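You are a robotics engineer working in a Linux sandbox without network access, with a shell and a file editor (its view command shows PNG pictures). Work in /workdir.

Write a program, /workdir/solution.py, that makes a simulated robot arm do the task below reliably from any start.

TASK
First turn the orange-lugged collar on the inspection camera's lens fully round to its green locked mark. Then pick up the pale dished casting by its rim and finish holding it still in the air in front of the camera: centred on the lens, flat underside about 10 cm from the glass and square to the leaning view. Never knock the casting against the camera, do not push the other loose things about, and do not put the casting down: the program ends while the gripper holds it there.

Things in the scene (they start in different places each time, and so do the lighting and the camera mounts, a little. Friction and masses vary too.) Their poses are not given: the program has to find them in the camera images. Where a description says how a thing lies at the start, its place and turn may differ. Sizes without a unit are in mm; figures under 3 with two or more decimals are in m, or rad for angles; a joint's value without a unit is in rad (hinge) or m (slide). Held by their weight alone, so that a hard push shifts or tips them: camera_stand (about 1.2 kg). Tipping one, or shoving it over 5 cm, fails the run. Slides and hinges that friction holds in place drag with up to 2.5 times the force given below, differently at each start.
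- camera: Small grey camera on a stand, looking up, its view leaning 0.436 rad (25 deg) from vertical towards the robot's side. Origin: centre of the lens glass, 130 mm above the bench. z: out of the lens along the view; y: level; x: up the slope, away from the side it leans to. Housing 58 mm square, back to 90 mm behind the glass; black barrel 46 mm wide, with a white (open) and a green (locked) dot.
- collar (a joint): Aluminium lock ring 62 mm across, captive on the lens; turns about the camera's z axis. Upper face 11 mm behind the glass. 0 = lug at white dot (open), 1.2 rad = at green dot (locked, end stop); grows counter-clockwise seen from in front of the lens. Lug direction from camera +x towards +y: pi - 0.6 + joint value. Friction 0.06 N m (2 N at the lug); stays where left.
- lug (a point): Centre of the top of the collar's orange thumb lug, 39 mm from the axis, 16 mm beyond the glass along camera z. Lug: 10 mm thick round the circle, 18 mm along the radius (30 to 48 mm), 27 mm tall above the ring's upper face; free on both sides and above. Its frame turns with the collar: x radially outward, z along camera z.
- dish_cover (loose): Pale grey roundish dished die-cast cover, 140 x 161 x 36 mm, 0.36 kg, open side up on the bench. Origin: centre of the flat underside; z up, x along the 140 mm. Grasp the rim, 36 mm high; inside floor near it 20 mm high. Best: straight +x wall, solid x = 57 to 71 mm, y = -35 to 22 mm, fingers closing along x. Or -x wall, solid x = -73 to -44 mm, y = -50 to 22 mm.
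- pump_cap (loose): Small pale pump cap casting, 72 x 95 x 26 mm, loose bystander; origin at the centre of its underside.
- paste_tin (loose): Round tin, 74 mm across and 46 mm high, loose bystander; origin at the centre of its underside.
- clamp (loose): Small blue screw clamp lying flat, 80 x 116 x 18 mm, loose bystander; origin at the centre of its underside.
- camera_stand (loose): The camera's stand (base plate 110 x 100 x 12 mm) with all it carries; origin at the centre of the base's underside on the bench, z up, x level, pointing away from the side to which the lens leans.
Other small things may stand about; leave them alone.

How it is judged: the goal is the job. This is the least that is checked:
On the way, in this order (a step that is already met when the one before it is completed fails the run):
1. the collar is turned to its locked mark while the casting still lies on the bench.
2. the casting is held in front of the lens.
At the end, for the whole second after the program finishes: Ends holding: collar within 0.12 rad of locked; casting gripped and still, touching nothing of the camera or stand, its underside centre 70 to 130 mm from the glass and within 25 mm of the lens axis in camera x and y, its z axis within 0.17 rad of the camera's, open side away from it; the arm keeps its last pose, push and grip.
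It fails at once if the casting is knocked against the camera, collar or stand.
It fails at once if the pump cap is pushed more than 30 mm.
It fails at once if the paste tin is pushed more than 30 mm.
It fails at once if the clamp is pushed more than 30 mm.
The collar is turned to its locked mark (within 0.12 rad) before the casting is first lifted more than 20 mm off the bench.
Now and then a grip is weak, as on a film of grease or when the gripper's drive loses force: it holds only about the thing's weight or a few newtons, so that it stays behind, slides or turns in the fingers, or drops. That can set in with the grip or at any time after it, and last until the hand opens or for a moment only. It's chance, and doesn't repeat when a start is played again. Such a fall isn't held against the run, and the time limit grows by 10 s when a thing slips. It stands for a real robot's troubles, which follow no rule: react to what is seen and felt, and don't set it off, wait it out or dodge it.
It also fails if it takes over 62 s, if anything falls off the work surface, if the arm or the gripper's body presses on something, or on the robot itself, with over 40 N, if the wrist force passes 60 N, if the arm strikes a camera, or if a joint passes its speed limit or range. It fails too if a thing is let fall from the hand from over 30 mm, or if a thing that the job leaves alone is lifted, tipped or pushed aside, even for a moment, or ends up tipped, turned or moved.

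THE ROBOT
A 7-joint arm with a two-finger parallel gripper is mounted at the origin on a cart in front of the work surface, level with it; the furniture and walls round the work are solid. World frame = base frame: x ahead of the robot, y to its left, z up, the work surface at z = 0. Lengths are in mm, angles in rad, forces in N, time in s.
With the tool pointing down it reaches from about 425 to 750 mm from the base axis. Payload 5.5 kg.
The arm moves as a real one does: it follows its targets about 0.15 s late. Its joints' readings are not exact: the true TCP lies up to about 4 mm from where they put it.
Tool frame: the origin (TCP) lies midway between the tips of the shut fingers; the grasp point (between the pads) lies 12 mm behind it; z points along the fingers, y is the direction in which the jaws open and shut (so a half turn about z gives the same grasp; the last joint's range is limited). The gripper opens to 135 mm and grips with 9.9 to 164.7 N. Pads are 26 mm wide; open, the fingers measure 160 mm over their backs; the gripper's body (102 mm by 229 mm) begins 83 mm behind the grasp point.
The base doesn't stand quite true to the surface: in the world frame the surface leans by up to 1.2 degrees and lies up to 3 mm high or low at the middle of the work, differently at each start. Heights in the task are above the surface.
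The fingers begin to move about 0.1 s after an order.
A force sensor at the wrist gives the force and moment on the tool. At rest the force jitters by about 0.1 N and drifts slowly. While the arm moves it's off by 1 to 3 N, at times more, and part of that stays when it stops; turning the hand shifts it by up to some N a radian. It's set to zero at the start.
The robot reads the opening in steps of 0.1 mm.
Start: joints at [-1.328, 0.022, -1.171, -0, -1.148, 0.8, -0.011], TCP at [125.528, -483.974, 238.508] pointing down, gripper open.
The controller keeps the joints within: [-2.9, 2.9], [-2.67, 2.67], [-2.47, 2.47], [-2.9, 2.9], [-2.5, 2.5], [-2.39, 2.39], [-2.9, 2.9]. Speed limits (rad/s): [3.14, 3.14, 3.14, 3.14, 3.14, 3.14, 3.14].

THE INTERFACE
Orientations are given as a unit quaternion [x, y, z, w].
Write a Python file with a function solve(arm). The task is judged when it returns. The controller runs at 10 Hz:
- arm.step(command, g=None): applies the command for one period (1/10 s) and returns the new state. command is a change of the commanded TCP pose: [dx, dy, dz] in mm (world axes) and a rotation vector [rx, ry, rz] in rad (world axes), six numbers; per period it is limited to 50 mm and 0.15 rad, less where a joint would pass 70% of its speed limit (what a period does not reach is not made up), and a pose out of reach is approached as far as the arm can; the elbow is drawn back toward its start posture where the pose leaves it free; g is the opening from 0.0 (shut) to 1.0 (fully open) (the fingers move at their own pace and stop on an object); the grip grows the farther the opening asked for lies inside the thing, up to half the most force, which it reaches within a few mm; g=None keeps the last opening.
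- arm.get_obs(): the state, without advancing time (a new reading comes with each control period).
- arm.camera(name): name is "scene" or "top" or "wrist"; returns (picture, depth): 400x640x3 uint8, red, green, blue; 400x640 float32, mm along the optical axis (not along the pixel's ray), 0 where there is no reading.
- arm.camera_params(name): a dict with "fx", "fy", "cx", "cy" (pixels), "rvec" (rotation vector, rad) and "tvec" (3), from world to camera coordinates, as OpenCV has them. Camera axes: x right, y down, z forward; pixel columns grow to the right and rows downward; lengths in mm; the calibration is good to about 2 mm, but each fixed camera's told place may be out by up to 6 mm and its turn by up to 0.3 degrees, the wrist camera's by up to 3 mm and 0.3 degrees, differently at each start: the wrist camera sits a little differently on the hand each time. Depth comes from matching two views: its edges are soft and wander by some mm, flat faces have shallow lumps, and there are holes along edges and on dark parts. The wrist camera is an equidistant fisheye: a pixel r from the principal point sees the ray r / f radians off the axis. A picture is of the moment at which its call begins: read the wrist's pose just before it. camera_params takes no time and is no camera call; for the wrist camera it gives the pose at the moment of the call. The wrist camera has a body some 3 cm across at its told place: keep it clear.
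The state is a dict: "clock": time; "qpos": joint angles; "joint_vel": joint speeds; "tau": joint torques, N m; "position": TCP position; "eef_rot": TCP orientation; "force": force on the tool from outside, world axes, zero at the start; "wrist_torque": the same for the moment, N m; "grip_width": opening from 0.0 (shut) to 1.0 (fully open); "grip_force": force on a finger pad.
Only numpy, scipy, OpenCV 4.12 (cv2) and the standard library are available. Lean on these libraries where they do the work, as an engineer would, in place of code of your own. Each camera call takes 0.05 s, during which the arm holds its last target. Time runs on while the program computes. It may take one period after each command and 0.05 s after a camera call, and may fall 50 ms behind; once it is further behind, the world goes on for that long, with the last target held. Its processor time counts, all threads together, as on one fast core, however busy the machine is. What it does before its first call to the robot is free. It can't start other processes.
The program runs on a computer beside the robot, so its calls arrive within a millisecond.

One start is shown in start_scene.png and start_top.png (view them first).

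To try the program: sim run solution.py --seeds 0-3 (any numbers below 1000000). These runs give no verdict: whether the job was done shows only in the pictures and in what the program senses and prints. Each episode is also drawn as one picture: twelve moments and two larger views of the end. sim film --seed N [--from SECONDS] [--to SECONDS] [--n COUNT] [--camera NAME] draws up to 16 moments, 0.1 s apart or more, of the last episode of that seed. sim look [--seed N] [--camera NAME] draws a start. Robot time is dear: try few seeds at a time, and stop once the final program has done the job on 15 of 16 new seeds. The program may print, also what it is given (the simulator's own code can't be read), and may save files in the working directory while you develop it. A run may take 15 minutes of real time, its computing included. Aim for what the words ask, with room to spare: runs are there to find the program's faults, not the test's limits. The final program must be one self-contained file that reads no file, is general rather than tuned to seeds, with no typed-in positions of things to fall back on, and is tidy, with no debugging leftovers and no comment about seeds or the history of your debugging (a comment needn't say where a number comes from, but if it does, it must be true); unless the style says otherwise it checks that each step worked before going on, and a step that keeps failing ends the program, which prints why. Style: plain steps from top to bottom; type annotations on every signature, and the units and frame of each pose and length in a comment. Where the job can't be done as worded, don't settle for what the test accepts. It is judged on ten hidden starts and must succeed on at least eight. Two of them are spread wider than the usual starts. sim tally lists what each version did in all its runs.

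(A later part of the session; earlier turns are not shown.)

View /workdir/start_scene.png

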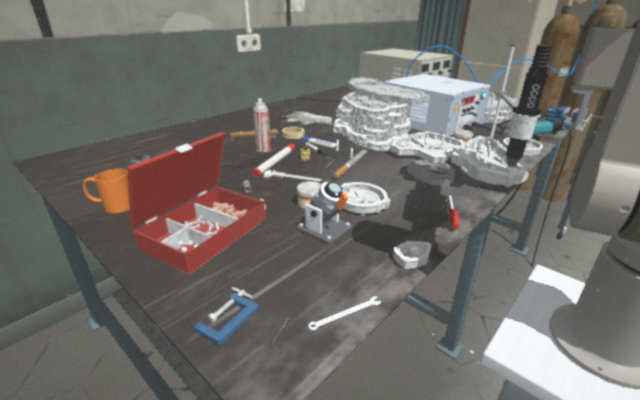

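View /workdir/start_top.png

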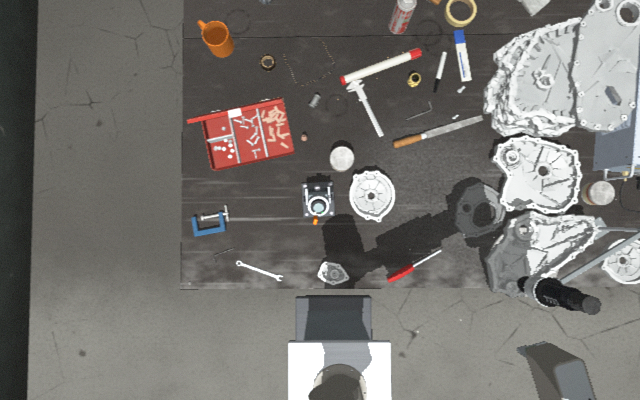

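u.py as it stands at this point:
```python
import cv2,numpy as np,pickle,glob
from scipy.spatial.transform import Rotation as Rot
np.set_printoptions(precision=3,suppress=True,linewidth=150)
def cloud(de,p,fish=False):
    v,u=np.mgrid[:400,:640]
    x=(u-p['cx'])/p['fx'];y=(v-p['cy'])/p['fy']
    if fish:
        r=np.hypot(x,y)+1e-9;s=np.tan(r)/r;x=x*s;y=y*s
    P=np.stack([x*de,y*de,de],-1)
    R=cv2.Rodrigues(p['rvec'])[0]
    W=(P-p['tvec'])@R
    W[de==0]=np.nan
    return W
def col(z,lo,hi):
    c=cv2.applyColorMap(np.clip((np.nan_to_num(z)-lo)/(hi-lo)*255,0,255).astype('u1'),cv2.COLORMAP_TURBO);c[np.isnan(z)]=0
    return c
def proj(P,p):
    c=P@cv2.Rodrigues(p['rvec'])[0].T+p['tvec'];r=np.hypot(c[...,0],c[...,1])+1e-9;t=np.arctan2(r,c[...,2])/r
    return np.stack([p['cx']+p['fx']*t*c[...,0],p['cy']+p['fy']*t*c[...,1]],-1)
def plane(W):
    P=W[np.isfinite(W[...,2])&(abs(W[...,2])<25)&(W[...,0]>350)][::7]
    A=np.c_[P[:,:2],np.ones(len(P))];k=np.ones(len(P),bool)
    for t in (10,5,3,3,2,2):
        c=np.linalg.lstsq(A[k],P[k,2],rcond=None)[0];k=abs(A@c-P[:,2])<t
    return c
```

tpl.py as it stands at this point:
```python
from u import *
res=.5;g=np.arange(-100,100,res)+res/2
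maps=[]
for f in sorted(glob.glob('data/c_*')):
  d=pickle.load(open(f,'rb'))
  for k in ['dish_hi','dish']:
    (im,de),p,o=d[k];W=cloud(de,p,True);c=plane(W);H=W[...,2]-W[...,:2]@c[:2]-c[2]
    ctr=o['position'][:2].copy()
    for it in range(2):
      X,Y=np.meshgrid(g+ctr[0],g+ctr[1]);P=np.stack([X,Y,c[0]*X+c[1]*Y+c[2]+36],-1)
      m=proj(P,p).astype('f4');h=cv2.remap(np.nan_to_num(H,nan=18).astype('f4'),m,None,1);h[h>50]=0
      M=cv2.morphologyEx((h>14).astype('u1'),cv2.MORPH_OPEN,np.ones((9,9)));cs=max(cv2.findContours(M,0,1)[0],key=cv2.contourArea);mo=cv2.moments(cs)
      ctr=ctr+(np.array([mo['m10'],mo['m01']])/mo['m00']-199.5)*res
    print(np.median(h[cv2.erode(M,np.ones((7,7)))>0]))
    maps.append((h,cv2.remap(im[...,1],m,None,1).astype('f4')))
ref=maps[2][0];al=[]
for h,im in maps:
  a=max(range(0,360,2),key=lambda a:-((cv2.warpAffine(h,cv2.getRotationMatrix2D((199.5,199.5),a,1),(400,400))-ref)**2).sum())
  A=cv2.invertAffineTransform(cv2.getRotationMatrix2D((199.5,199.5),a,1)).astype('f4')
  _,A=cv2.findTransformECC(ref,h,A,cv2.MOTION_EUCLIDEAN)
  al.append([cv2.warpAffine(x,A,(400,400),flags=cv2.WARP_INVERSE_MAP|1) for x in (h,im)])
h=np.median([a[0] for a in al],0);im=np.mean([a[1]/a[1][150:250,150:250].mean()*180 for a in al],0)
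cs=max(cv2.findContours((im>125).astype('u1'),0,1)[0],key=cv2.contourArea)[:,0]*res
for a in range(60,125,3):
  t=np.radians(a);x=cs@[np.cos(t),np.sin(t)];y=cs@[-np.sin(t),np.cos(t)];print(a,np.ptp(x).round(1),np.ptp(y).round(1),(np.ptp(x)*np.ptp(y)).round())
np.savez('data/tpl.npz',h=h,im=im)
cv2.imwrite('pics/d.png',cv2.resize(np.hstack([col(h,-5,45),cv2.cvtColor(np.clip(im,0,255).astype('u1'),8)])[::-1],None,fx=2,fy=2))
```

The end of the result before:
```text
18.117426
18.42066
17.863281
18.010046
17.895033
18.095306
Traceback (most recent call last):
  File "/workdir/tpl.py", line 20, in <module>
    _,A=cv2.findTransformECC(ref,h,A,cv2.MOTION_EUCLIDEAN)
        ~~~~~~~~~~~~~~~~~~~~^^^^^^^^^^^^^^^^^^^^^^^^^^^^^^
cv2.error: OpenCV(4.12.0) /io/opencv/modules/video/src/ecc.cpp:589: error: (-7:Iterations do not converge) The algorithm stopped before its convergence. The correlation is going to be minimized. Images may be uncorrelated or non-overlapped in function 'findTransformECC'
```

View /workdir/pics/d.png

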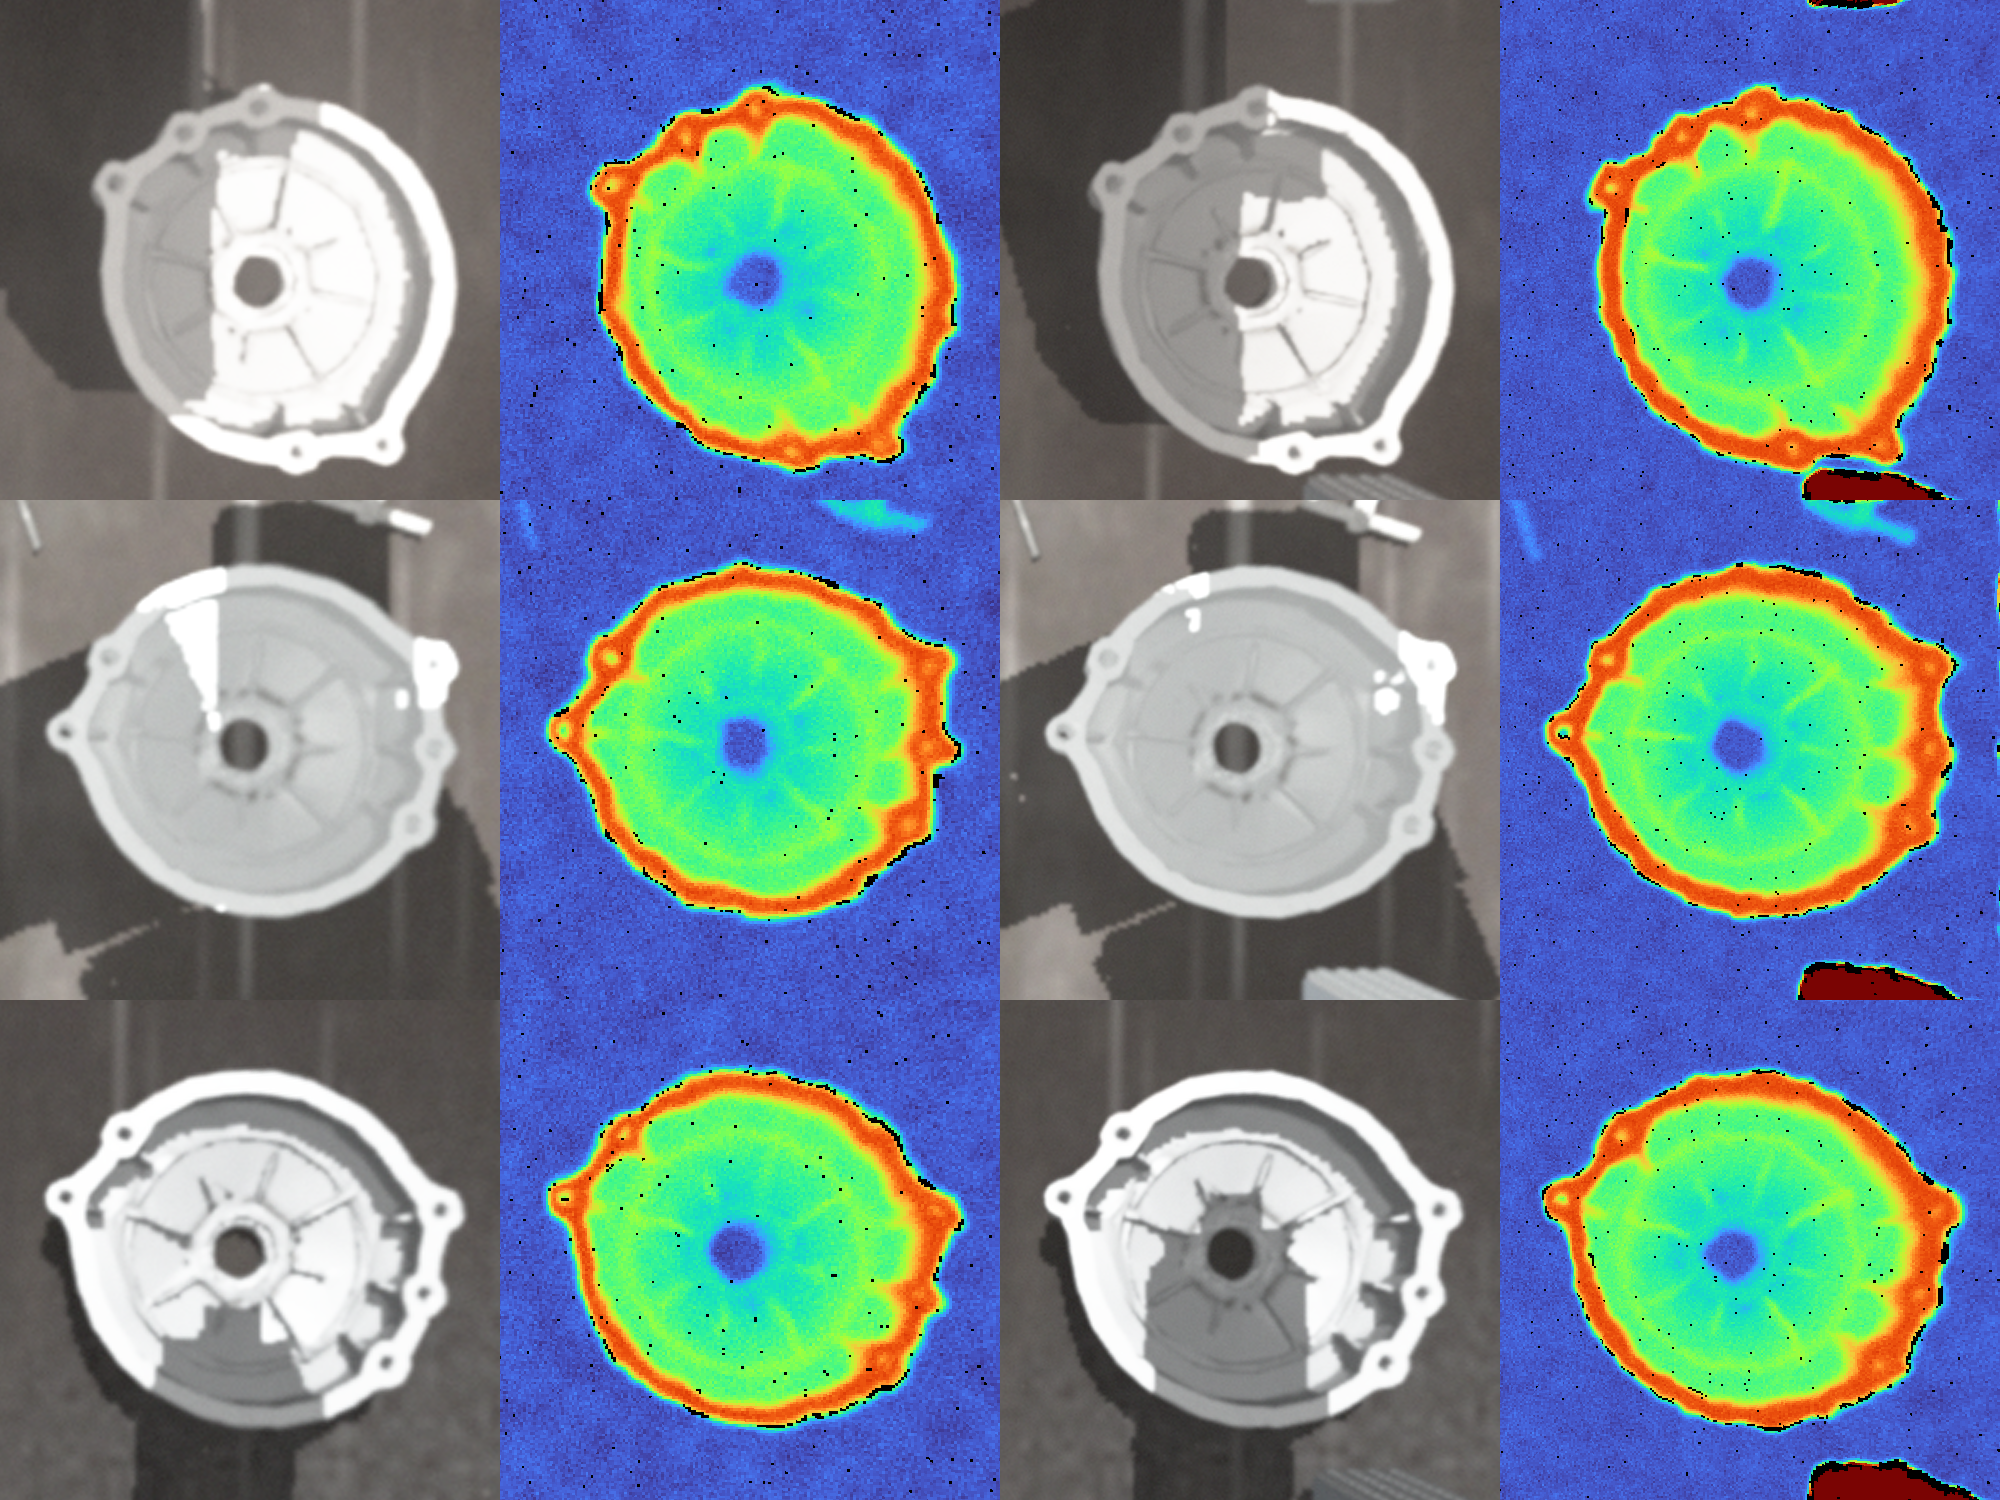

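```bash
cd /workdir; python - <<'E'
s=open('tpl.py').read()
s=s.replace("A=cv2.invertAffineTransform(cv2.getRotationMatrix2D((199.5,199.5),a,1)).astype('f4')","h,im=[cv2.warpAffine(x,cv2.getRotationMatrix2D((199.5,199.5),a,1),(400,400)) for x in (h,im)];A=np.eye(2,3,dtype='f4');print(a)")
open('tpl.py','w').write(s)
E
python tpl.py
```

```text
18.117426
18.42066
17.863281
18.010046
17.895033
18.095306
126
126
0
2
348
348
60 142.3 157.9 22463.0
63 142.2 159.2 22648.0
66 142.2 160.7 22838.0
69 141.8 161.7 22921.0
72 141.1 162.3 22900.0
75 140.7 162.8 22917.0
78 141.3 164.3 23213.0
81 141.7 165.3 23416.0
84 141.9 165.8 23522.0
87 141.9 165.9 23544.0
90 142.0 166.0 23572.0
93 142.8 167.3 23885.0
96 143.2 168.1 24069.0
99 143.2 168.4 24121.0
102 143.5 168.3 24150.0
105 144.3 167.8 24202.0
108 144.7 166.8 24132.0
111 145.0 165.5 23997.0
114 145.6 163.9 23859.0
117 146.4 161.8 23687.0
120 147.2 159.4 23469.0
123 147.6 156.6 23119.0
```

View /workdir/pics/d.png

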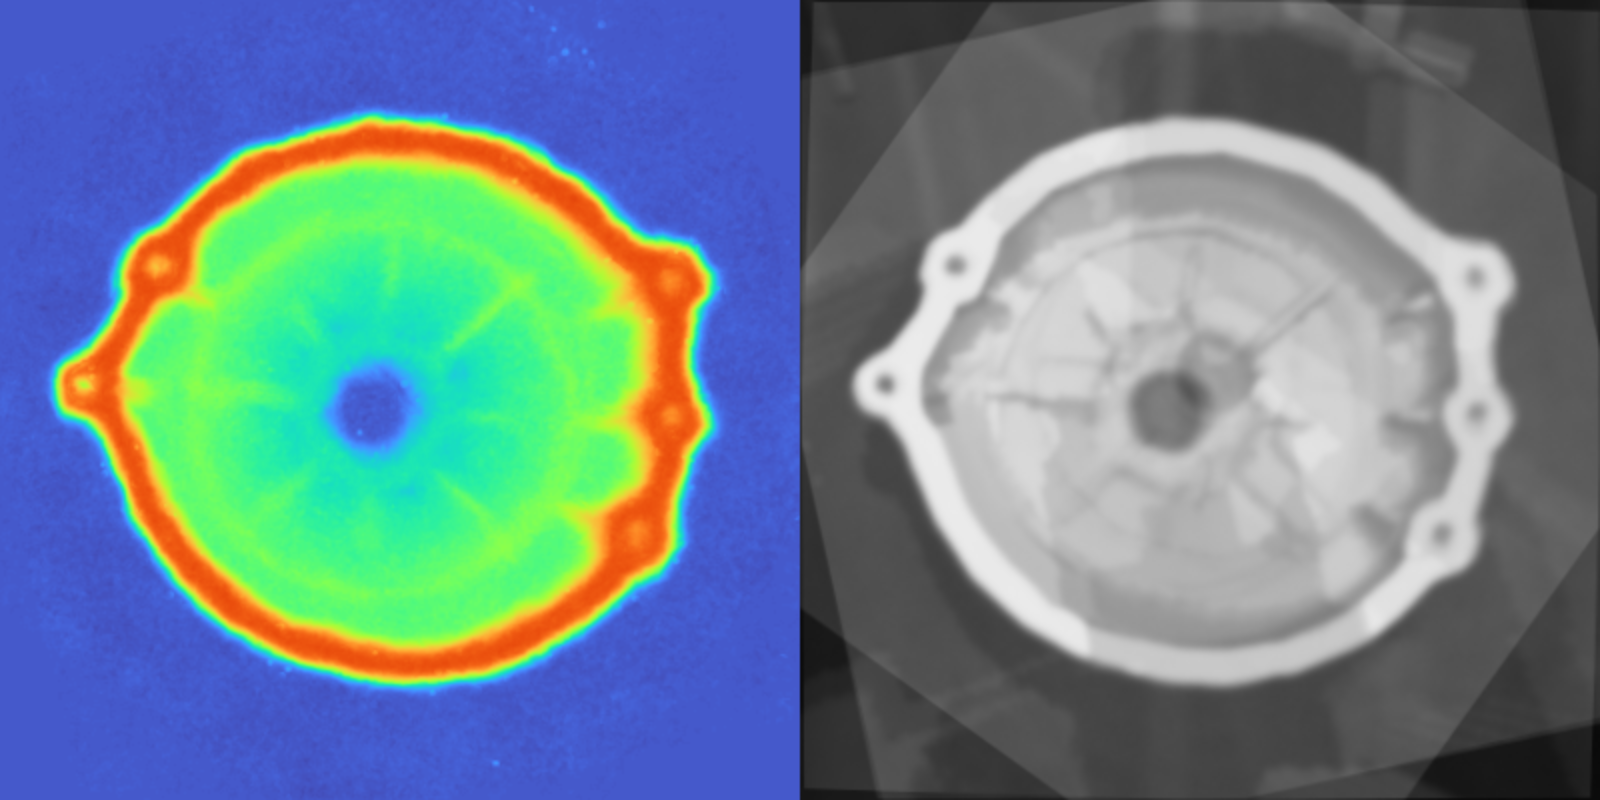

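```bash
cd /workdir; python -c "
from u import *
t=np.load('data/tpl.npz');out=[]
for a in (74,254):
  h,im=[cv2.warpAffine(t[k].astype('f4'),cv2.getRotationMatrix2D((199.5,199.5),a,1),(400,400)) for k in ('h','im')]
  cs=max(cv2.findContours((im>135).astype('u1'),0,1)[0],key=cv2.contourArea)[:,0];c=(cs.min(0)+cs.max(0))/2;print(np.ptp(cs,axis=0)/2)
  M=np.array([[1,0,199.5-c[0]],[0,1,199.5-c[1]]]);h,im=[cv2.warpAffine(x,M,(400,400)) for x in (h,im)]
  np.savez(f'data/tpl{a}.npz',h=h,im=im)
  v=cv2.cvtColor(cv2.resize(np.clip(im,0,255).astype('u1'),None,fx=2,fy=2),8)
  for x0,x1,y0,y1 in [(57,71,-35,22),(-73,-44,-50,22),(-1,1,-1,1)]: cv2.rectangle(v,(400+4*x0,400+4*y0),(400+4*x1,400+4*y1),(0,0,255))
  out.append(v[::-1])
cv2.imwrite('pics/d.png',np.hstack(out))
"
```

View /workdir/pics/d.png

```text
[140.  161.5]
[140.  161.5]
```

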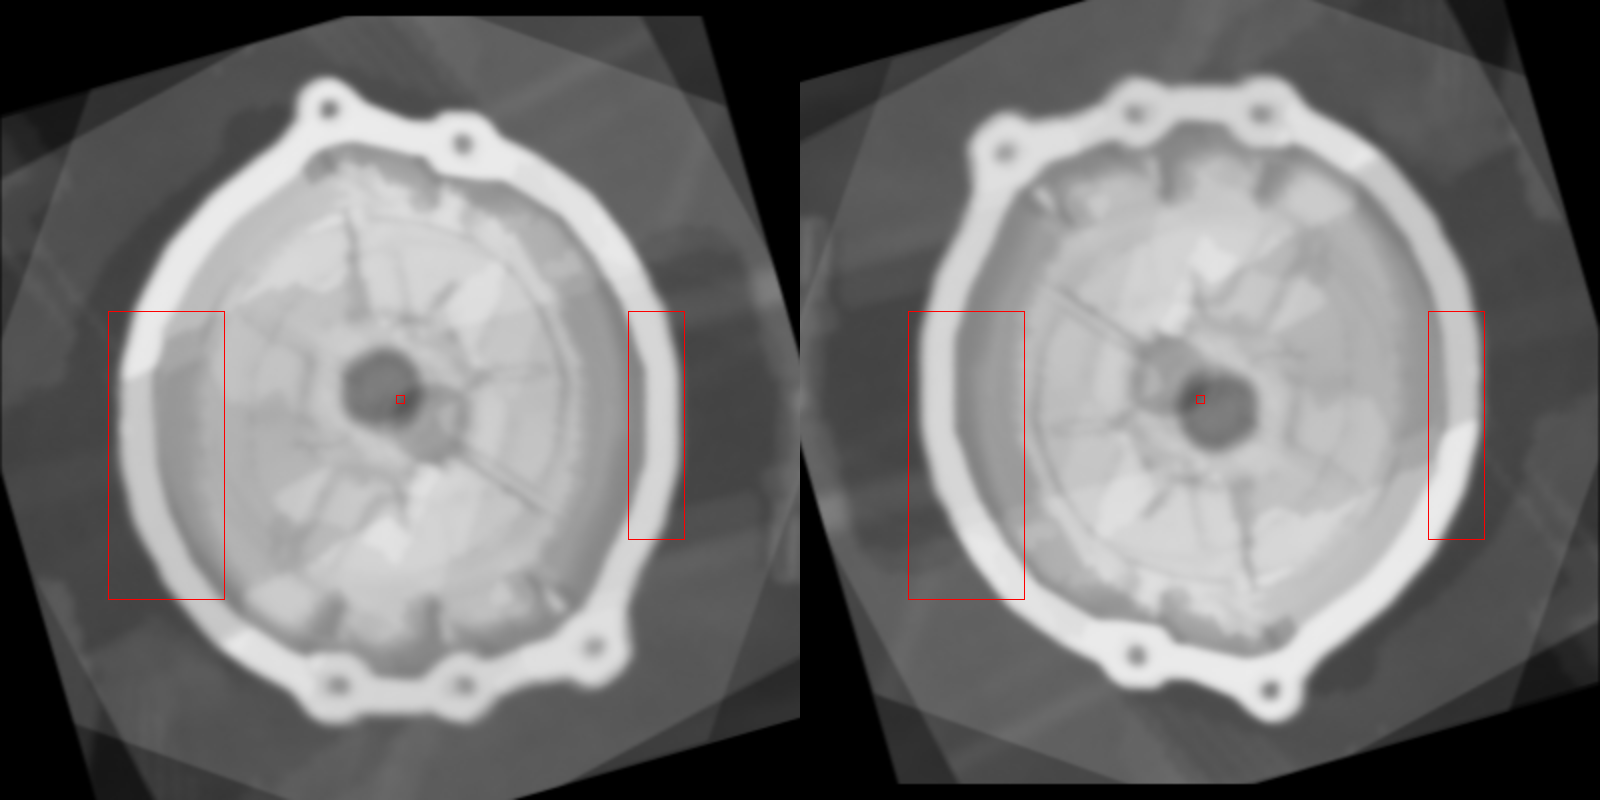

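```bash
cd /workdir; python -c "
from u import *
from scipy.ndimage import map_coordinates as mc
t=np.load('data/tpl74.npz');r=np.arange(40,98,.1);O=[];I=[]
for a in np.radians(np.arange(0,360,5)):
  h=mc(t['h'],[199.5+2*r*np.sin(a),199.5+2*r*np.cos(a)],order=1);k=r[h>31];O.append(k.max());I.append(k.min())
print(np.round(O).astype(int).tolist());print(np.round(I).astype(int).tolist())
ims=[]
for f in sorted(glob.glob('data/c_*')):
  d=pickle.load(open(f,'rb'))
  for k in ['cam','cam2','dish_hi','dish']:
    (im,de),p,o=d[k];Rt=Rot.from_quat(o['eef_rot']).as_matrix();T=(cloud(de,p,True)-o['position'])@Rt
    x,y,z=T[...,0],T[...,1],T[...,2]
    s=[]
    for sg in (-1,1):
      m=(abs(x)<7)&(z>-32)&(z<-8)&(abs(sg*y-67.5)<6);s+=[np.median(y[m]),m.sum()]
      m=(abs(sg*y-75)<3)&(z>-45)&(z<-15)&(abs(x-13)<8);s+=[np.median(x[m]),m.sum()]
    print(f,k,np.array(s),(s[0]+s[4])/2)
  m=(z<10)&(z>-130)
  v=np.zeros((450,1800,3),'u1')
  for P in T[m]:
    cv2.circle(v,(int(P[1]*4+600),int(P[2]*3+400)),0,(255,255,255))
    cv2.circle(v,(int(P[0]*4+1400),int(P[2]*3+400)),0,(255,255,255))
  ims.append(v)
  (im,de),p,o=d['cam_shut'];Rt=Rot.from_quat(o['eef_rot']).as_matrix();T=(cloud(de,p,True)-o['position'])@Rt
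  x,y,z=T[...,0],T[...,1],T[...,2];m=(abs(y)<8)&(z>-45)&(z<-10)&(abs(x-13)<8);print('shut',np.median(x[m]))
cv2.imwrite('pics/d.png',np.vstack(ims))
"
```

View /workdir/pics/d.png

```text
[68, 67, 67, 67, 68, 66, 66, 66, 67, 68, 68, 68, 68, 68, 69, 72, 71, 68, 69, 71, 77, 80, 73, 69, 68, 67, 68, 68, 67, 67, 68, 68, 68, 68, 68, 68, 68, 68, 69, 69, 70, 71, 71, 72, 72, 73, 73, 74, 75, 75, 76, 79, 79, 76, 76, 76, 79, 77, 75, 76, 78, 84, 84, 76, 73, 71, 71, 71, 70, 69, 69, 69]
[61, 62, 61, 60, 61, 61, 61, 61, 61, 62, 61, 62, 62, 62, 59, 57, 59, 62, 64, 65, 67, 67, 66, 63, 62, 62, 62, 62, 61, 61, 61, 61, 61, 62, 62, 62, 61, 62, 62, 63, 64, 65, 65, 65, 66, 66, 66, 67, 68, 68, 68, 64, 64, 68, 69, 68, 64, 65, 67, 68, 70, 69, 68, 67, 65, 65, 64, 64, 63, 63, 62, 62]
data/c_568_-109.pkl cam [-70.498 230.     10.818 293.     64.803 406.     10.523 132.   ] -2.8473168788621024
data/c_568_-109.pkl cam2 [-70.458 229.     10.539 289.     64.611 378.     10.77  157.   ] -2.923166008693464
data/c_568_-109.pkl dish_hi [-70.162 241.     10.793 278.     64.659 411.     10.221 136.   ] -2.751159354416565
data/c_568_-109.pkl dish [-70.309 242.     10.913 290.     64.625 411.     10.448 140.   ] -2.8415827506709235
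shut 10.574979317716899
data/c_572_-215.pkl cam [-68.957 204.     12.763 259.     67.368 412.     12.109 174.   ] -0.7943178259188812
data/c_572_-215.pkl cam2 [-68.611 185.     12.665 258.     67.443 421.     12.321 162.   ] -0.5840521193038768
data/c_572_-215.pkl dish_hi [-68.791 200.     12.73  265.     67.303 401.     12.029 163.   ] -0.7437540716893594
data/c_572_-215.pkl dish [-68.45  186.     12.845 266.     67.413 402.     12.439 177.   ] -0.5186808552843445
shut 11.944794315494711
data/c_590_251.pkl cam [-68.23  316.      9.968 295.     68.119 417.      8.775 213.   ] -0.05559914213307593
data/c_590_251.pkl cam2 [-67.794 317.      9.669 274.     68.018 429.      8.719 221.   ] 0.11172792812845955
data/c_590_251.pkl dish_hi [-68.092 266.      9.631 295.     67.818 423.      8.232 238.   ] -0.13707437520096022
data/c_590_251.pkl dish [-68.312 270.      9.721 275.     68.073 423.      8.508 209.   ] -0.11960611590519221
shut 9.256982399603432
```

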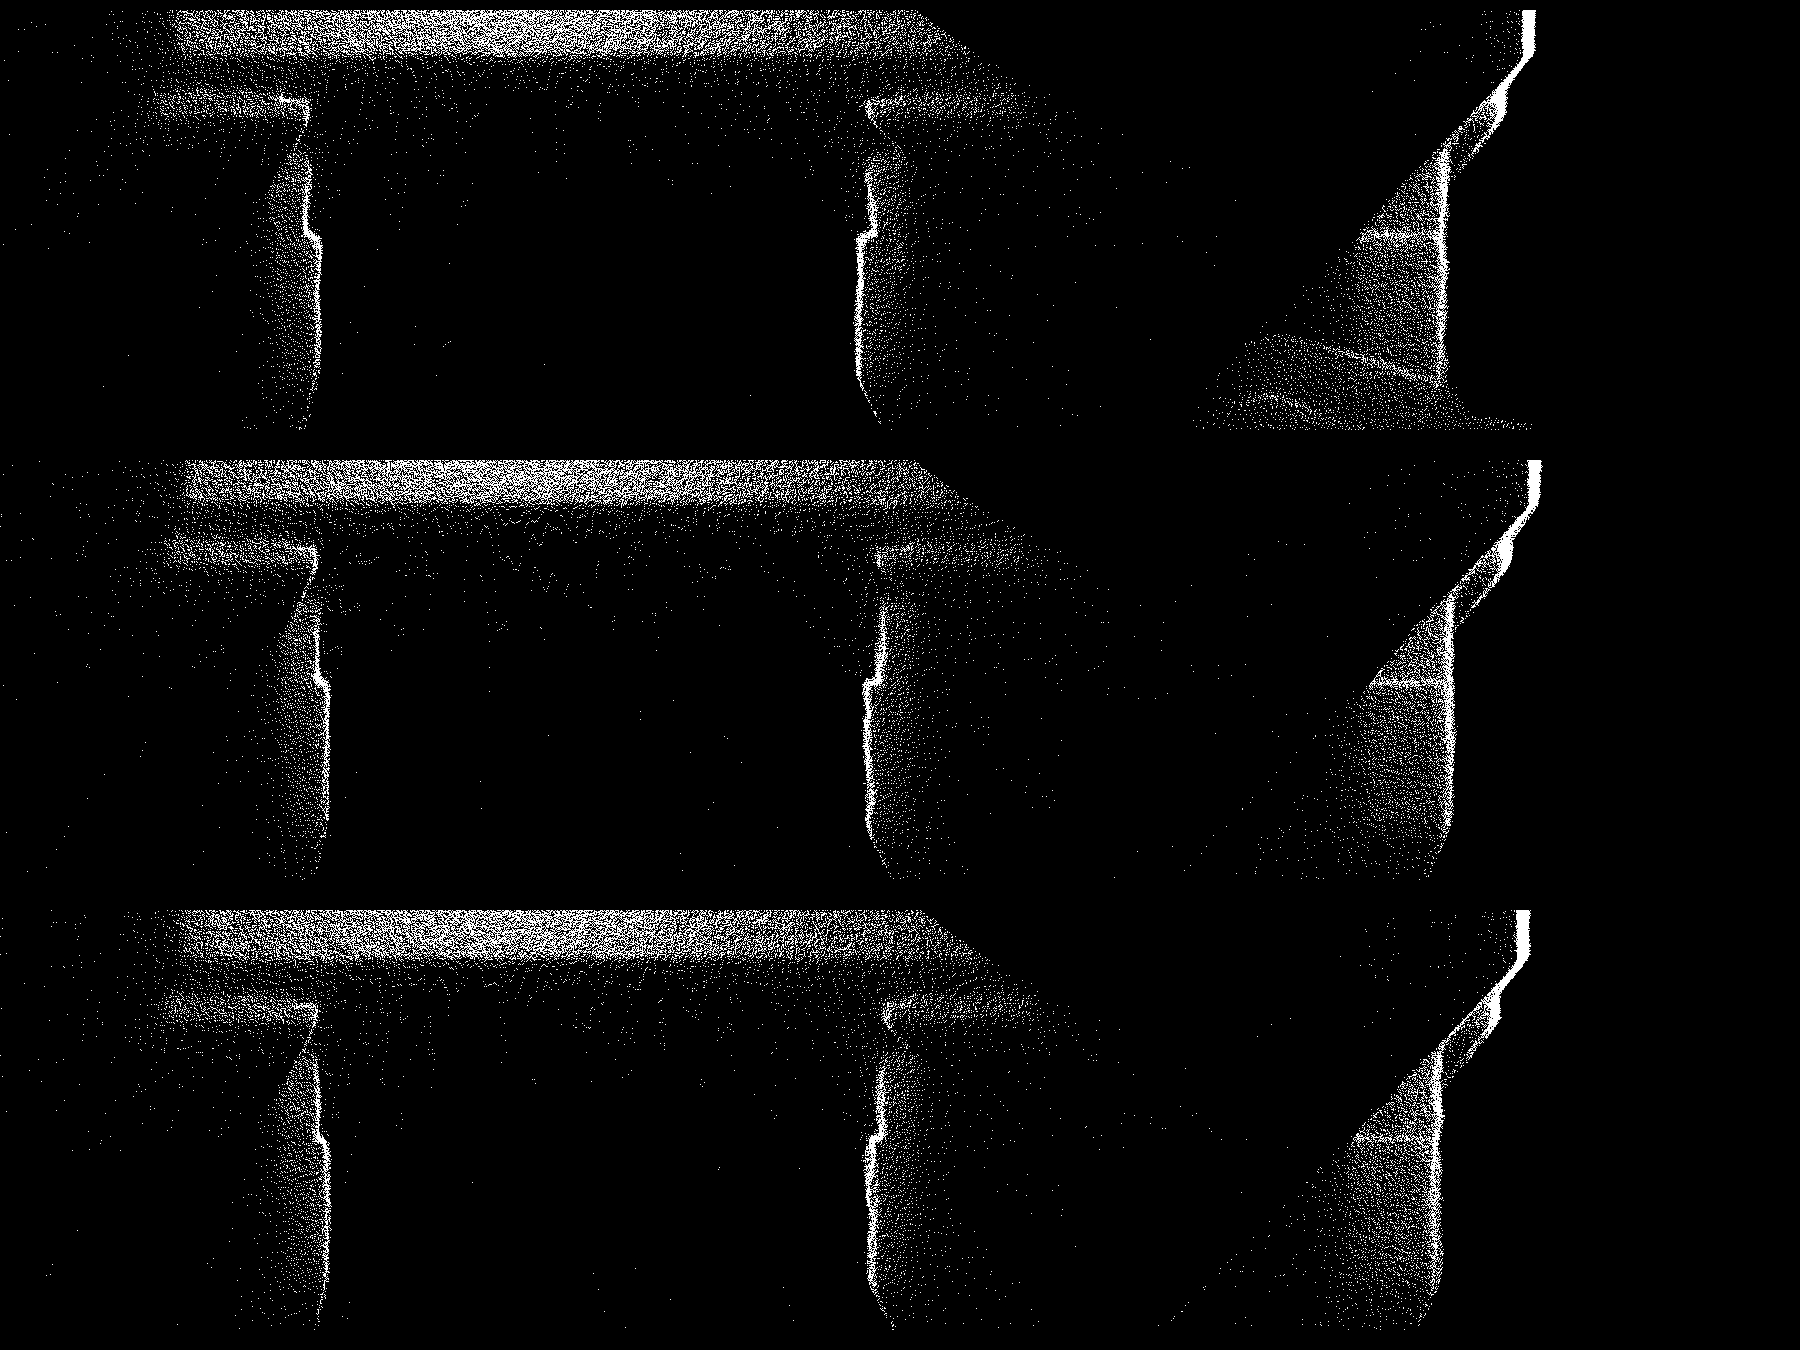

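```bash
cd /workdir; cat > solution.py <<'E'
"""Lock the inspection camera's collar, then hold the dished casting in front of its lens.

Lengths are in mm, angles in rad, forces in N, times in s. A Pose is a 4 x 4 matrix that
maps its own frame into the world frame, unless its comment names another parent frame.
Frames:
  world, tool, casting  as in the task.
  lens   the task's "camera" frame: origin on the glass, z along the view, x up the slope.
  bench  the work surface as measured: z is the height above it, x and y near the world's.
"""
from __future__ import annotations

from dataclasses import dataclass
from typing import Any, Callable

import cv2
import numpy as np
from scipy.spatial import cKDTree
from scipy.spatial.transform import Rotation

Array = np.ndarray
Pose = np.ndarray

# Robot.
PERIOD = 0.1                    # s
FULL_OPENING = 135.0            # mm
FINGER_SIDE_X = 11.0            # mm, tool x of the finger sides that face the wrist camera
REACH = (425.0, 750.0)          # mm from the base axis, tool pointing down
SEARCH_REACH = (370.0, 800.0)   # mm from the base axis, where things are looked for
SWING_RADIUS = 450.0            # mm from the base axis, for the swing in from the start
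SWING_HEIGHT = 280.0            # mm, world z of the TCP in that swing
TRAVEL_HEIGHT = 205.0           # mm, world z at which fingertips or casting clear the stand
BUMP_FORCE = 15.0               # N, a change of wrist force that stops any move

# Inspection camera, lens frame.
LENS_HEIGHT = 130.0             # mm above the bench
LENS_LEAN = 0.436               # rad from the bench normal
GLASS_RADIUS = 14.0             # mm
BARREL_RADIUS = 23.0            # mm
LOCKED = 0.6                    # rad, lug and green dot from -x, counter-clockwise
LOCK_TOLERANCE = 0.05           # rad
LUG_RADIUS = 39.0               # mm
LUG_THICKNESS = 10.0            # mm
LUG_TOP = 16.0                  # mm along z
VIEW_DISTANCE = 245.0           # mm along z, of the wrist camera when it looks at the lens
SHOW_DISTANCE = 100.0           # mm along z, of the casting's underside at the end

# Casting, casting frame. The rim and floor shapes were measured in wrist depth pictures.
RIM_HEIGHT = 36.0               # mm
RIM_BITE = 12.5                 # mm by which the fingertips reach below the rim's top
WALLS = ((64.0, 14.0), (-58.5, 29.0))   # mm, (middle x, thickness), the better wall first
WALL_Y = -4.0                   # mm, where along a wall it is gripped
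RIM_OUTER = (                   # mm from the origin, every 5 degrees from +x towards +y
    68, 67, 67, 67, 68, 66, 66, 66, 67, 68, 68, 68, 68, 68, 69, 72, 71, 68, 69, 71, 77, 80, 73, 69,
    68, 67, 68, 68, 67, 67, 68, 68, 68, 68, 68, 68, 68, 68, 69, 69, 70, 71, 71, 72, 72, 73, 73, 74,
    75, 75, 76, 79, 79, 76, 76, 76, 79, 77, 75, 76, 78, 84, 84, 76, 73, 71, 71, 71, 70, 69, 69, 69)
RIM_INNER = (                   # mm, likewise
    61, 62, 61, 60, 61, 61, 61, 61, 61, 62, 61, 62, 62, 62, 59, 57, 59, 62, 64, 65, 67, 67, 66, 63,
    62, 62, 62, 62, 61, 61, 61, 61, 61, 62, 62, 62, 61, 62, 62, 63, 64, 65, 65, 65, 66, 66, 66, 67,
    68, 68, 68, 64, 64, 68, 69, 68, 64, 65, 67, 68, 70, 69, 68, 67, 65, 65, 64, 64, 63, 63, 62, 62)
BORE_CENTRE = (-1.5, 1.5)       # mm, x and y
FLOOR_RADII = (7, 13, 22, 35, 47, 55)        # mm from the bore's centre
FLOOR_HEIGHTS = (0, 12, 12.5, 15.5, 19.5, 18.5)  # mm, z at those radii


class Failure(Exception):
    """A step cannot be done; the message says why."""


# ---------------------------------------------------------------- geometry

def shift(x: float, y: float, z: float) -> Pose:
    """A translation, mm."""
    pose = np.eye(4)
    pose[:3, 3] = x, y, z
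    return pose


def turn(x: float, y: float, z: float) -> Pose:
    """A rotation by the rotation vector (x, y, z), rad."""
    pose = np.eye(4)
    pose[:3, :3] = Rotation.from_rotvec([x, y, z]).as_matrix()
    return pose


FACING = turn(0, np.pi, 0)      # tool in a frame whose z it faces, wrist camera on the -x side


def inverse(pose: Pose) -> Pose:
    return np.linalg.inv(pose)


def apply(pose: Pose, points: Array) -> Array:
    """Points (..., 3), mm, from the pose's own frame into its parent frame."""
    return points @ pose[:3, :3].T + pose[:3, 3]


def difference(start: Pose, end: Pose) -> tuple[Array, Array]:
    """Translation (mm) and rotation vector (rad) from start to end, in their parent's axes."""
    return end[:3, 3] - start[:3, 3], Rotation.from_matrix(end[:3, :3] @ start[:3, :3].T).as_rotvec()


def separation(start: Pose, end: Pose) -> tuple[float, float]:
    """Distance (mm) and angle (rad) between two poses."""
    offset, rotation = difference(start, end)
    return float(np.linalg.norm(offset)), float(np.linalg.norm(rotation))


def blend(start: Pose, end: Pose, share: float) -> Pose:
    """The pose a share (0 to 1) of the straight way from start to end."""
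    offset, rotation = difference(start, end)
    pose = turn(*(share * rotation)) @ start
    pose[:3, 3] = start[:3, 3] + share * offset
    return pose


def at_height(pose: Pose, z: float) -> Pose:
    """The same pose moved to world height z, mm."""
    return shift(0, 0, z - pose[2, 3]) @ pose


def bearing(pose: Pose) -> float:
    """Direction of the pose's origin about the base axis, rad."""
    return float(np.arctan2(pose[1, 3], pose[0, 3]))


def radius(points: Array) -> Array:
    """Distance of points (..., 2 or 3) from their frame's z axis, mm."""
    return np.hypot(points[..., 0], points[..., 1])


def flat_grid(half_size: float, cell: float, z: float = 0.0) -> Array:
    """A square raster (rows along y, columns along x, 3) of points at height z; all in mm."""
    steps = round(half_size / cell)
    y, x = np.mgrid[-steps:steps + 1, -steps:steps + 1] * float(cell)
    return np.dstack([x, y, np.full_like(x, z)])


# ---------------------------------------------------------------- pictures

@dataclass
class Picture:
    colour: Array               # rows x columns x 3, RGB
    points: Array               # rows x columns x 3, mm, world frame; NaN where unknown
    camera: Pose                # the optical frame
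    focal: Array                # pixels, (fx, fy)
    centre: Array               # pixels, (cx, cy)
    fisheye: bool

    def sample(self, image: Array, points: Array) -> Array:
        """What an image aligned with this picture shows at a raster of world points, mm."""
        local = apply(inverse(self.camera), points)
        off_axis = radius(local) + 1e-9
        scale = np.arctan2(off_axis, local[..., 2]) / off_axis if self.fisheye else 1 / local[..., 2]
        pixels = local[..., :2] * scale[..., None] * self.focal + self.centre
        return cv2.remap(image.astype(np.float32), pixels.astype(np.float32), None, cv2.INTER_LINEAR)

    def cloud(self, stride: int) -> Array:
        """Known points (n, 3), mm, world frame, of every stride-th row and column."""
        points = self.points[::stride, ::stride].reshape(-1, 3)
        return points[np.isfinite(points[:, 2])]


def make_picture(colour: Array, depth: Array, params: dict[str, Any], fisheye: bool,
                 correction: Pose) -> Picture:
    """Lift a depth image (mm) into the world; correction (world) moves the camera's told pose."""
    camera = correction @ inverse(shift(*params["tvec"]) @ turn(*params["rvec"]))
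    focal, centre = np.array([params["fx"], params["fy"]]), np.array([params["cx"], params["cy"]])
    x = ((np.arange(depth.shape[1]) - centre[0]) / focal[0]).astype(np.float32)[None, :]
    y = ((np.arange(depth.shape[0]) - centre[1]) / focal[1]).astype(np.float32)[:, None]
    depth = cv2.medianBlur(depth, 3)
    depth[depth <= 0] = np.nan
    lateral = depth
    if fisheye:
        angle = np.sqrt(x * x + y * y) + 1e-9
        lateral = depth * np.tan(angle) / angle
    points = cv2.transform(np.dstack([x * lateral, y * lateral, depth]), camera[:3])
    return Picture(colour, points, camera, focal, centre, fisheye)


def fit_bench(picture: Picture) -> Pose:
    """The bench frame, from the points near world z = 0."""
    points = picture.cloud(6)
    points = points[(np.abs(points[:, 2]) < 30) & (points[:, 0] > SEARCH_REACH[0])
                    & (radius(points) < SEARCH_REACH[1] + 100)]
    if len(points) < 200:
        raise Failure("the bench is not in view")
    terms = np.column_stack([points[:, :2], np.ones(len(points))])
    inliers = np.ones(len(points), bool)
    for band in (12, 8, 5, 4, 3, 3, 3):     # mm
        plane = np.linalg.lstsq(terms[inliers], points[inliers, 2], rcond=None)[0]
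        inliers = np.abs(terms @ plane - points[:, 2]) < band
    return shift(0, 0, plane[2]) @ turn(plane[1], -plane[0], 0)


def orange(picture: Picture) -> Array:
    """Mask of the pixels that have the lug's colour, lit or shaded."""
    return cv2.inRange(cv2.cvtColor(picture.colour, cv2.COLOR_RGB2HSV), (6, 120, 50), (30, 255, 255)) > 0


# ---------------------------------------------------------------- seeing the lens

def lens_pose(bench: Pose, glass: Array, yaw: float) -> Pose:
    """The lens frame, given the glass centre (mm, world) and the stand's turn on the bench (rad)."""
    pose = bench @ turn(0, 0, yaw) @ turn(0, -LENS_LEAN, 0)
    pose[:3, 3] = glass
    return pose


def spot_lens(picture: Picture, bench: Pose) -> Pose:
    """A rough lens frame from overhead: the thing of the lens's height that has most orange on it."""
    points = apply(inverse(bench), picture.points)
    tall = (np.abs(points[..., 2] - LENS_HEIGHT) < 35) & (radius(points) < SEARCH_REACH[1])
    count, labels = cv2.connectedComponents(tall.astype(np.uint8))
    is_orange = orange(picture)
    candidates = []
    for label in range(1, count):
        blob = labels == label
        if blob.sum() > 100 and np.ptp(points[blob][:, :2], axis=0).max() < 160:
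            surround = cv2.dilate(blob.astype(np.uint8), np.ones((11, 11))) > 0
            candidates.append((int((surround & is_orange).sum()), label))
    if not candidates or max(candidates)[0] == 0:
        raise Failure("no camera with an orange lug is seen on the bench")
    blob = points[labels == max(candidates)[1]]
    x, y, _ = np.median(blob[blob[:, 2] > np.median(blob[:, 2])], axis=0)
    return lens_pose(bench, apply(bench, np.array([x, y, LENS_HEIGHT])), 0.0)


def measure_lens(picture: Picture, bench: Pose, lens: Pose) -> Pose:
    """Refine a lens frame: its place from the bright glass, its turn from the green dot."""
    cell = 0.4                              # mm
    face = flat_grid(60, cell)              # mm, lens frame
    reach = radius(flat_grid(BARREL_RADIUS, cell))
    glass, barrel = reach < GLASS_RADIUS, (reach > GLASS_RADIUS) & (reach < BARREL_RADIUS - 2)
    kernel = glass / glass.sum() - barrel / barrel.sum()
    red, green, blue = cv2.split(picture.colour.astype(np.float32))
    greenness = green - np.maximum(red, blue)
    cloud = picture.cloud(2)
    cloud = cloud[radius(cloud - lens[:3, 3]) < 80]
    for _ in range(3):
        contrast = cv2.filter2D(picture.sample(blue, apply(lens, face)), -1, kernel)
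        contrast[radius(face) > 38] = 0
        lens = lens @ shift(*face.reshape(-1, 3)[contrast.argmax()])
        local = apply(inverse(lens), cloud)
        on_glass = local[(radius(local) < GLASS_RADIUS) & (np.abs(local[:, 2]) < 25)]
        if contrast.max() < 30 or len(on_glass) < 20:
            raise Failure("the lens glass is not seen")
        ray = lens[:3, 3] - picture.camera[:3, 3]
        lens = shift(*(ray * np.median(on_glass[:, 2]) / (ray @ lens[:3, 2]))) @ lens

        dot = picture.sample(greenness, apply(lens, face)) * (radius(face) < BARREL_RADIUS + 3)
        if dot.max() < 15:
            raise Failure("the green dot is not seen")
        mark = apply(inverse(bench) @ lens, face[dot > 0.5 * dot.max()].mean(axis=0))
        mark -= apply(inverse(bench), lens[:3, 3])
        skew = np.arctan2(np.sin(LOCKED), np.cos(LOCKED) * np.cos(LENS_LEAN))
        lens = lens_pose(bench, lens[:3, 3], np.arctan2(-mark[1], -mark[0]) - skew)
    return lens


def measure_lug(picture: Picture, lens: Pose) -> float:
    """The lug's angle (rad, as LOCKED) in a picture taken from the lens axis."""
    plane = flat_grid(55, 0.4, LUG_TOP)     # mm, lens frame
    angles = np.arctan2(-plane[..., 1], -plane[..., 0])
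    near = ~(apply(inverse(lens), picture.points)[..., 2] < -60)
    lug = picture.sample(orange(picture) & near, apply(lens, plane)) > 0.5
    lug &= (np.abs(radius(plane) - LUG_RADIUS) < 7) & (np.abs(angles) < LOCKED + 0.5)
    if lug.sum() < 300:
        raise Failure("the lug is not seen")
    return float(np.median(angles[lug]))


# ---------------------------------------------------------------- seeing the casting

def casting_heights(points: Array) -> Array:
    """Height (mm) of the casting's upper surface over points of its own frame; 0 beside it."""
    degrees = np.degrees(np.arctan2(points[..., 1], points[..., 0]))
    inner, outer = (np.interp(degrees, np.arange(0, 360, 5), rim, period=360)
                    for rim in (RIM_INNER, RIM_OUTER))
    floor = np.interp(radius(points[..., :2] - BORE_CENTRE), FLOOR_RADII, FLOOR_HEIGHTS)
    return floor * np.interp(radius(points) - outer, (0, 4), (1, 0)) + (RIM_HEIGHT - floor) * np.minimum(
        np.interp(radius(points) - inner, (-4, 0), (0, 1)), np.interp(radius(points) - outer, (0, 4), (1, 0)))


def casting_surface() -> tuple[Array, Array]:
    """Points (mm) and unit normals of the casting's upper surface, casting frame."""
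    cell = 1.0                              # mm
    points = flat_grid(90, cell)
    points[..., 2] = casting_heights(points)
    slope_y, slope_x = np.gradient(points[..., 2], cell)
    normals = np.dstack([-slope_x, -slope_y, np.ones_like(slope_x)])
    normals /= np.linalg.norm(normals, axis=2, keepdims=True)
    solid = points[..., 2] > 8
    return points[solid], normals[solid]


SURFACE, SURFACE_NORMALS = casting_surface()
SURFACE_TREE = cKDTree(SURFACE)


def match_casting(picture: Picture, ground: Pose, half_size: float, cell: float, turns: int) -> Pose:
    """The casting frame that best explains the heights over the xy plane of ground.

    Looks within half_size (mm) of ground's origin, on a raster of cell (mm), at so many turns.
    """
    margin = 96.0                           # mm, half the template
    heights = cv2.transform(picture.points, inverse(ground)[2:3])
    known = np.isfinite(heights)
    raster = apply(ground, flat_grid(half_size + margin, cell, RIM_HEIGHT))
    weight = picture.sample(known, raster)
    seen = picture.sample(np.where(known, np.clip(heights, -5, 55), 0), raster) + 15 * (1 - weight)
    places = flat_grid(half_size, cell)
    world = apply(ground, places)
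    out_of_reach = (radius(world) < SEARCH_REACH[0]) | (radius(world) > SEARCH_REACH[1])
    patch = flat_grid(margin, cell)
    template = casting_heights(patch).astype(np.float32)
    disc = (radius(patch) < margin).astype(np.float32)
    energy = cv2.matchTemplate(seen * seen, disc, cv2.TM_CCORR)
    middle = (len(patch) - 1) / 2
    best_cost, best = np.inf, ground
    for yaw in np.linspace(0, 2 * np.pi, turns, endpoint=False):
        spin = cv2.getRotationMatrix2D((middle, middle), -np.degrees(yaw), 1)
        turned = cv2.warpAffine(template, spin, template.shape)
        cost = energy - 2 * cv2.matchTemplate(seen, turned, cv2.TM_CCORR) + (turned * turned).sum()
        cost[out_of_reach] = np.inf
        if cost.min() < best_cost:
            best_cost, best = cost.min(), ground @ shift(*places.reshape(-1, 3)[cost.argmin()]) @ turn(0, 0, yaw)
    return best


def align_casting(cloud: Array, casting: Pose, capture: float) -> tuple[Pose, float]:
    """Point-to-plane ICP from a guess that is within capture (mm) of the truth.

    Returns the casting frame, in the cloud's frame, and the share of the points within the
    casting's outline that lie on its surface.
    """
    cloud = cloud[np.linalg.norm(cloud - casting[:3, 3], axis=1) < 100 + capture]
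    sparse = cloud[::max(1, len(cloud) // 1200)]
    for band in np.geomspace(capture, 2.5, 16):     # mm
        local = apply(inverse(casting), sparse)
        distance, nearest = SURFACE_TREE.query(local, distance_upper_bound=band, eps=0.2)
        close = np.isfinite(distance)
        if close.sum() < 100:
            return casting, 0.0
        local, normals = local[close], SURFACE_NORMALS[nearest[close]]
        error = np.sum((local - SURFACE[nearest[close]]) * normals, axis=1)
        step = np.linalg.lstsq(np.hstack([normals, np.cross(local, normals)]), error, rcond=None)[0]
        casting = casting @ shift(*step[:3]) @ turn(*step[3:])
    local = apply(inverse(casting), sparse)
    local = local[(casting_heights(local) > 10) & (np.abs(local[:, 2] - 20) < 40)]
    return casting, float(np.isfinite(SURFACE_TREE.query(local, distance_upper_bound=2.5)[0]).mean())
E
cat > t1.py <<'E'
from u import *
import time, solution as S
I=np.eye(4)
acc=[]
for f in sorted(glob.glob('data/c_*')):
  d=pickle.load(open(f,'rb'))
  t=time.process_time();(im,de),p,o=d['top'];top=S.make_picture(im,de,p,False,I);b=S.fit_bench(top);L0=S.spot_lens(top,b);t1=time.process_time()
  C0=S.match_casting(top,b@S.shift(400,0,0),600,6,12);print(f,L0[:3,3],C0[:3,3],t1-t,time.process_time()-t1)
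  for k in ['cam_shut','cam','cam2']:
    t=time.process_time();(im,de),p,o=d[k];P=S.make_picture(im,de,p,True,I);b=S.fit_bench(P);L=S.measure_lens(P,b,L0)
    loc=S.apply(S.inverse(L),P.cloud(1));g=loc[(S.radius(loc)<18)&(abs(loc[:,2])<5)]
    print(k,L[:3,3],L[:3,2],(S.inverse(b)@L)[2,3].round(1),S.measure_lug(P,L),np.linalg.lstsq(np.c_[g[:,:2],np.ones(len(g))],g[:,2])[0],time.process_time()-t)
  for k in ['dish_hi','dish']:
    t=time.process_time();(im,de),p,o=d[k];P=S.make_picture(im,de,p,True,I);b=S.fit_bench(P)
    x=(S.inverse(b)@C0)[:3,3];C=S.match_casting(P,b@S.shift(x[0],x[1],0),40,2,72);t1=time.process_time();C2,q=S.align_casting(P.cloud(2),C,6)
    print(k,C[:3,3],(S.inverse(b)@C2)[:3,3],S.difference(C,C2),np.arctan2(C2[1,0],C2[0,0]),q,t1-t,time.process_time()-t1)
    loc=S.apply(S.inverse(b@S.shift(*(S.inverse(b)@C2)[:2,3],0)@S.turn(0,0,np.arctan2(C2[1,0],C2[0,0]))),P.cloud(1));acc.append(loc[(S.radius(loc)<95)&(loc[:,2]<45)])
A=np.vstack(acc);h=A[(S.radius(A)<20)&(A[:,2]<10)&(A[:,2]>4)];c=h[:,:2].mean(0);print(c)
r=S.radius(A[:,:2]-c)
print([(k,round(float(np.median(A[abs(r-k)<1,2])),1)) for k in range(4,62,3)])
rim=A[S.casting_heights(A)>35.9];print(np.median(rim[:,2]))
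E
python t1.py
```

```text
data/c_568_-109.pkl [ 565.097 -114.284  119.995] [555.942 168.01   -9.192] 0.07697554100000015 0.05450301099999999
cam_shut [ 563.127 -132.353  134.607] [-0.396 -0.122  0.91 ] 130.0 -0.4595990481247779 [ 0.029 -0.011 -0.761] 0.5206752240000001
cam [ 563.374 -132.362  134.362] [-0.397 -0.121  0.91 ] 129.7 -0.4588736957796151 [ 0.013 -0.011 -0.609] 0.5634264510000002
cam2 [ 564.335 -129.988  134.885] [-0.396 -0.125  0.91 ] 129.9 -0.4009496253660937 [ 0.013  0.009 -0.715] 0.6505291080000002
dish_hi [568.047 156.011   1.741] [568.706 157.721  -1.939] (array([ 0.615,  1.709, -1.945]), array([-0.   , -0.004, -0.016])) -2.808104946907957 0.889196675900277 0.32631352000000025 0.07225870700000003
dish [562.044 164.011   1.869] [566.117 160.703  -1.929] (array([ 4.032, -3.309, -1.965]), array([-0.   ,  0.009, -0.042])) 0.7438950638966465 0.8443526170798898 0.4723651420000001 0.06753090099999959
data/c_572_-215.pkl [ 569.823 -216.804  126.985] [531.873 245.994  -3.399] 0.2763862580000005 0.04788643699999984
cam_shut [ 557.963 -220.779  128.497] [-0.446 -0.019  0.895] 130.0 -0.12546364154266007 [ 0.02   0.011 -0.759] 0.41393332400000027
cam [ 558.066 -220.783  128.386] [-0.446 -0.028  0.895] 129.9 -0.14936918530508259 [ 0.025 -0.009 -0.746] 0.6160481359999999
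cam2 [ 558.343 -220.427  128.448] [-0.447 -0.019  0.894] 129.9 -0.015020704538382083 [-0.009  0.048 -0.778] 0.595111599
dish_hi [535.807 247.98   -0.883] [538.727 247.686  -2.007] (array([ 2.76 , -0.329, -1.936]), array([-0.003,  0.004, -0.012])) 1.2966321275630115 0.8950276243093923 0.36490545100000027 0.06861921500000001
dish [535.808 247.98   -0.912] [538.631 247.651  -1.884] (array([ 2.661, -0.364, -1.815]), array([-0.001,  0.006, -0.03 ])) 1.2795508291987319 0.906721536351166 0.47279849400000007 0.06620927899999973
data/c_590_251.pkl [581.712 252.636 126.286] [ 573.993 -102.016   -9.017] 0.19059105800000076 0.13487010599999927
cam_shut [571.12  257.012 133.459] [-0.411  0.104  0.906] 130.3 -0.2397431088704566 [ 0.016  0.044 -0.752] 0.3611136859999995
cam [571.14  257.032 133.439] [-0.411  0.105  0.906] 130.3 -0.2267988480538859 [ 0.024  0.035 -0.784] 0.6360048910000007
cam2 [569.81  258.802 133.01 ] [-0.407  0.112  0.907] 130.4 -0.16330321544655665 [ 0.011  0.063 -0.734] 0.5929737899999985
dish_hi [ 575.953 -104.081   -4.773] [ 579.058 -104.698   -1.834] (array([ 3.104, -0.617, -1.815]), array([-0.001, -0.002,  0.06 ])) 1.1076944701408658 0.8625525946704067 0.30777480299999915 0.0495532100000009
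dish [ 575.946 -104.088   -4.29 ] [ 577.353 -103.126   -1.887] (array([ 1.404,  0.96 , -1.859]), array([0.004, 0.001, 0.047])) 1.0937077945262177 0.8599167822468793 0.4704771759999993 0.05940424299999947
[ 0.319 -3.497]
[(4, -0.0), (7, 0.0), (10, 2.6), (13, 8.5), (16, 11.2), (19, 11.8), (22, 11.5), (25, 11.6), (28, 12.3), (31, 13.0), (34, 13.6), (37, 14.2), (40, 14.8), (43, 15.4), (46, 16.3), (49, 17.3), (52, 16.9), (55, 16.0), (58, 15.9), (61, 18.3)]
34.494757338002046
```

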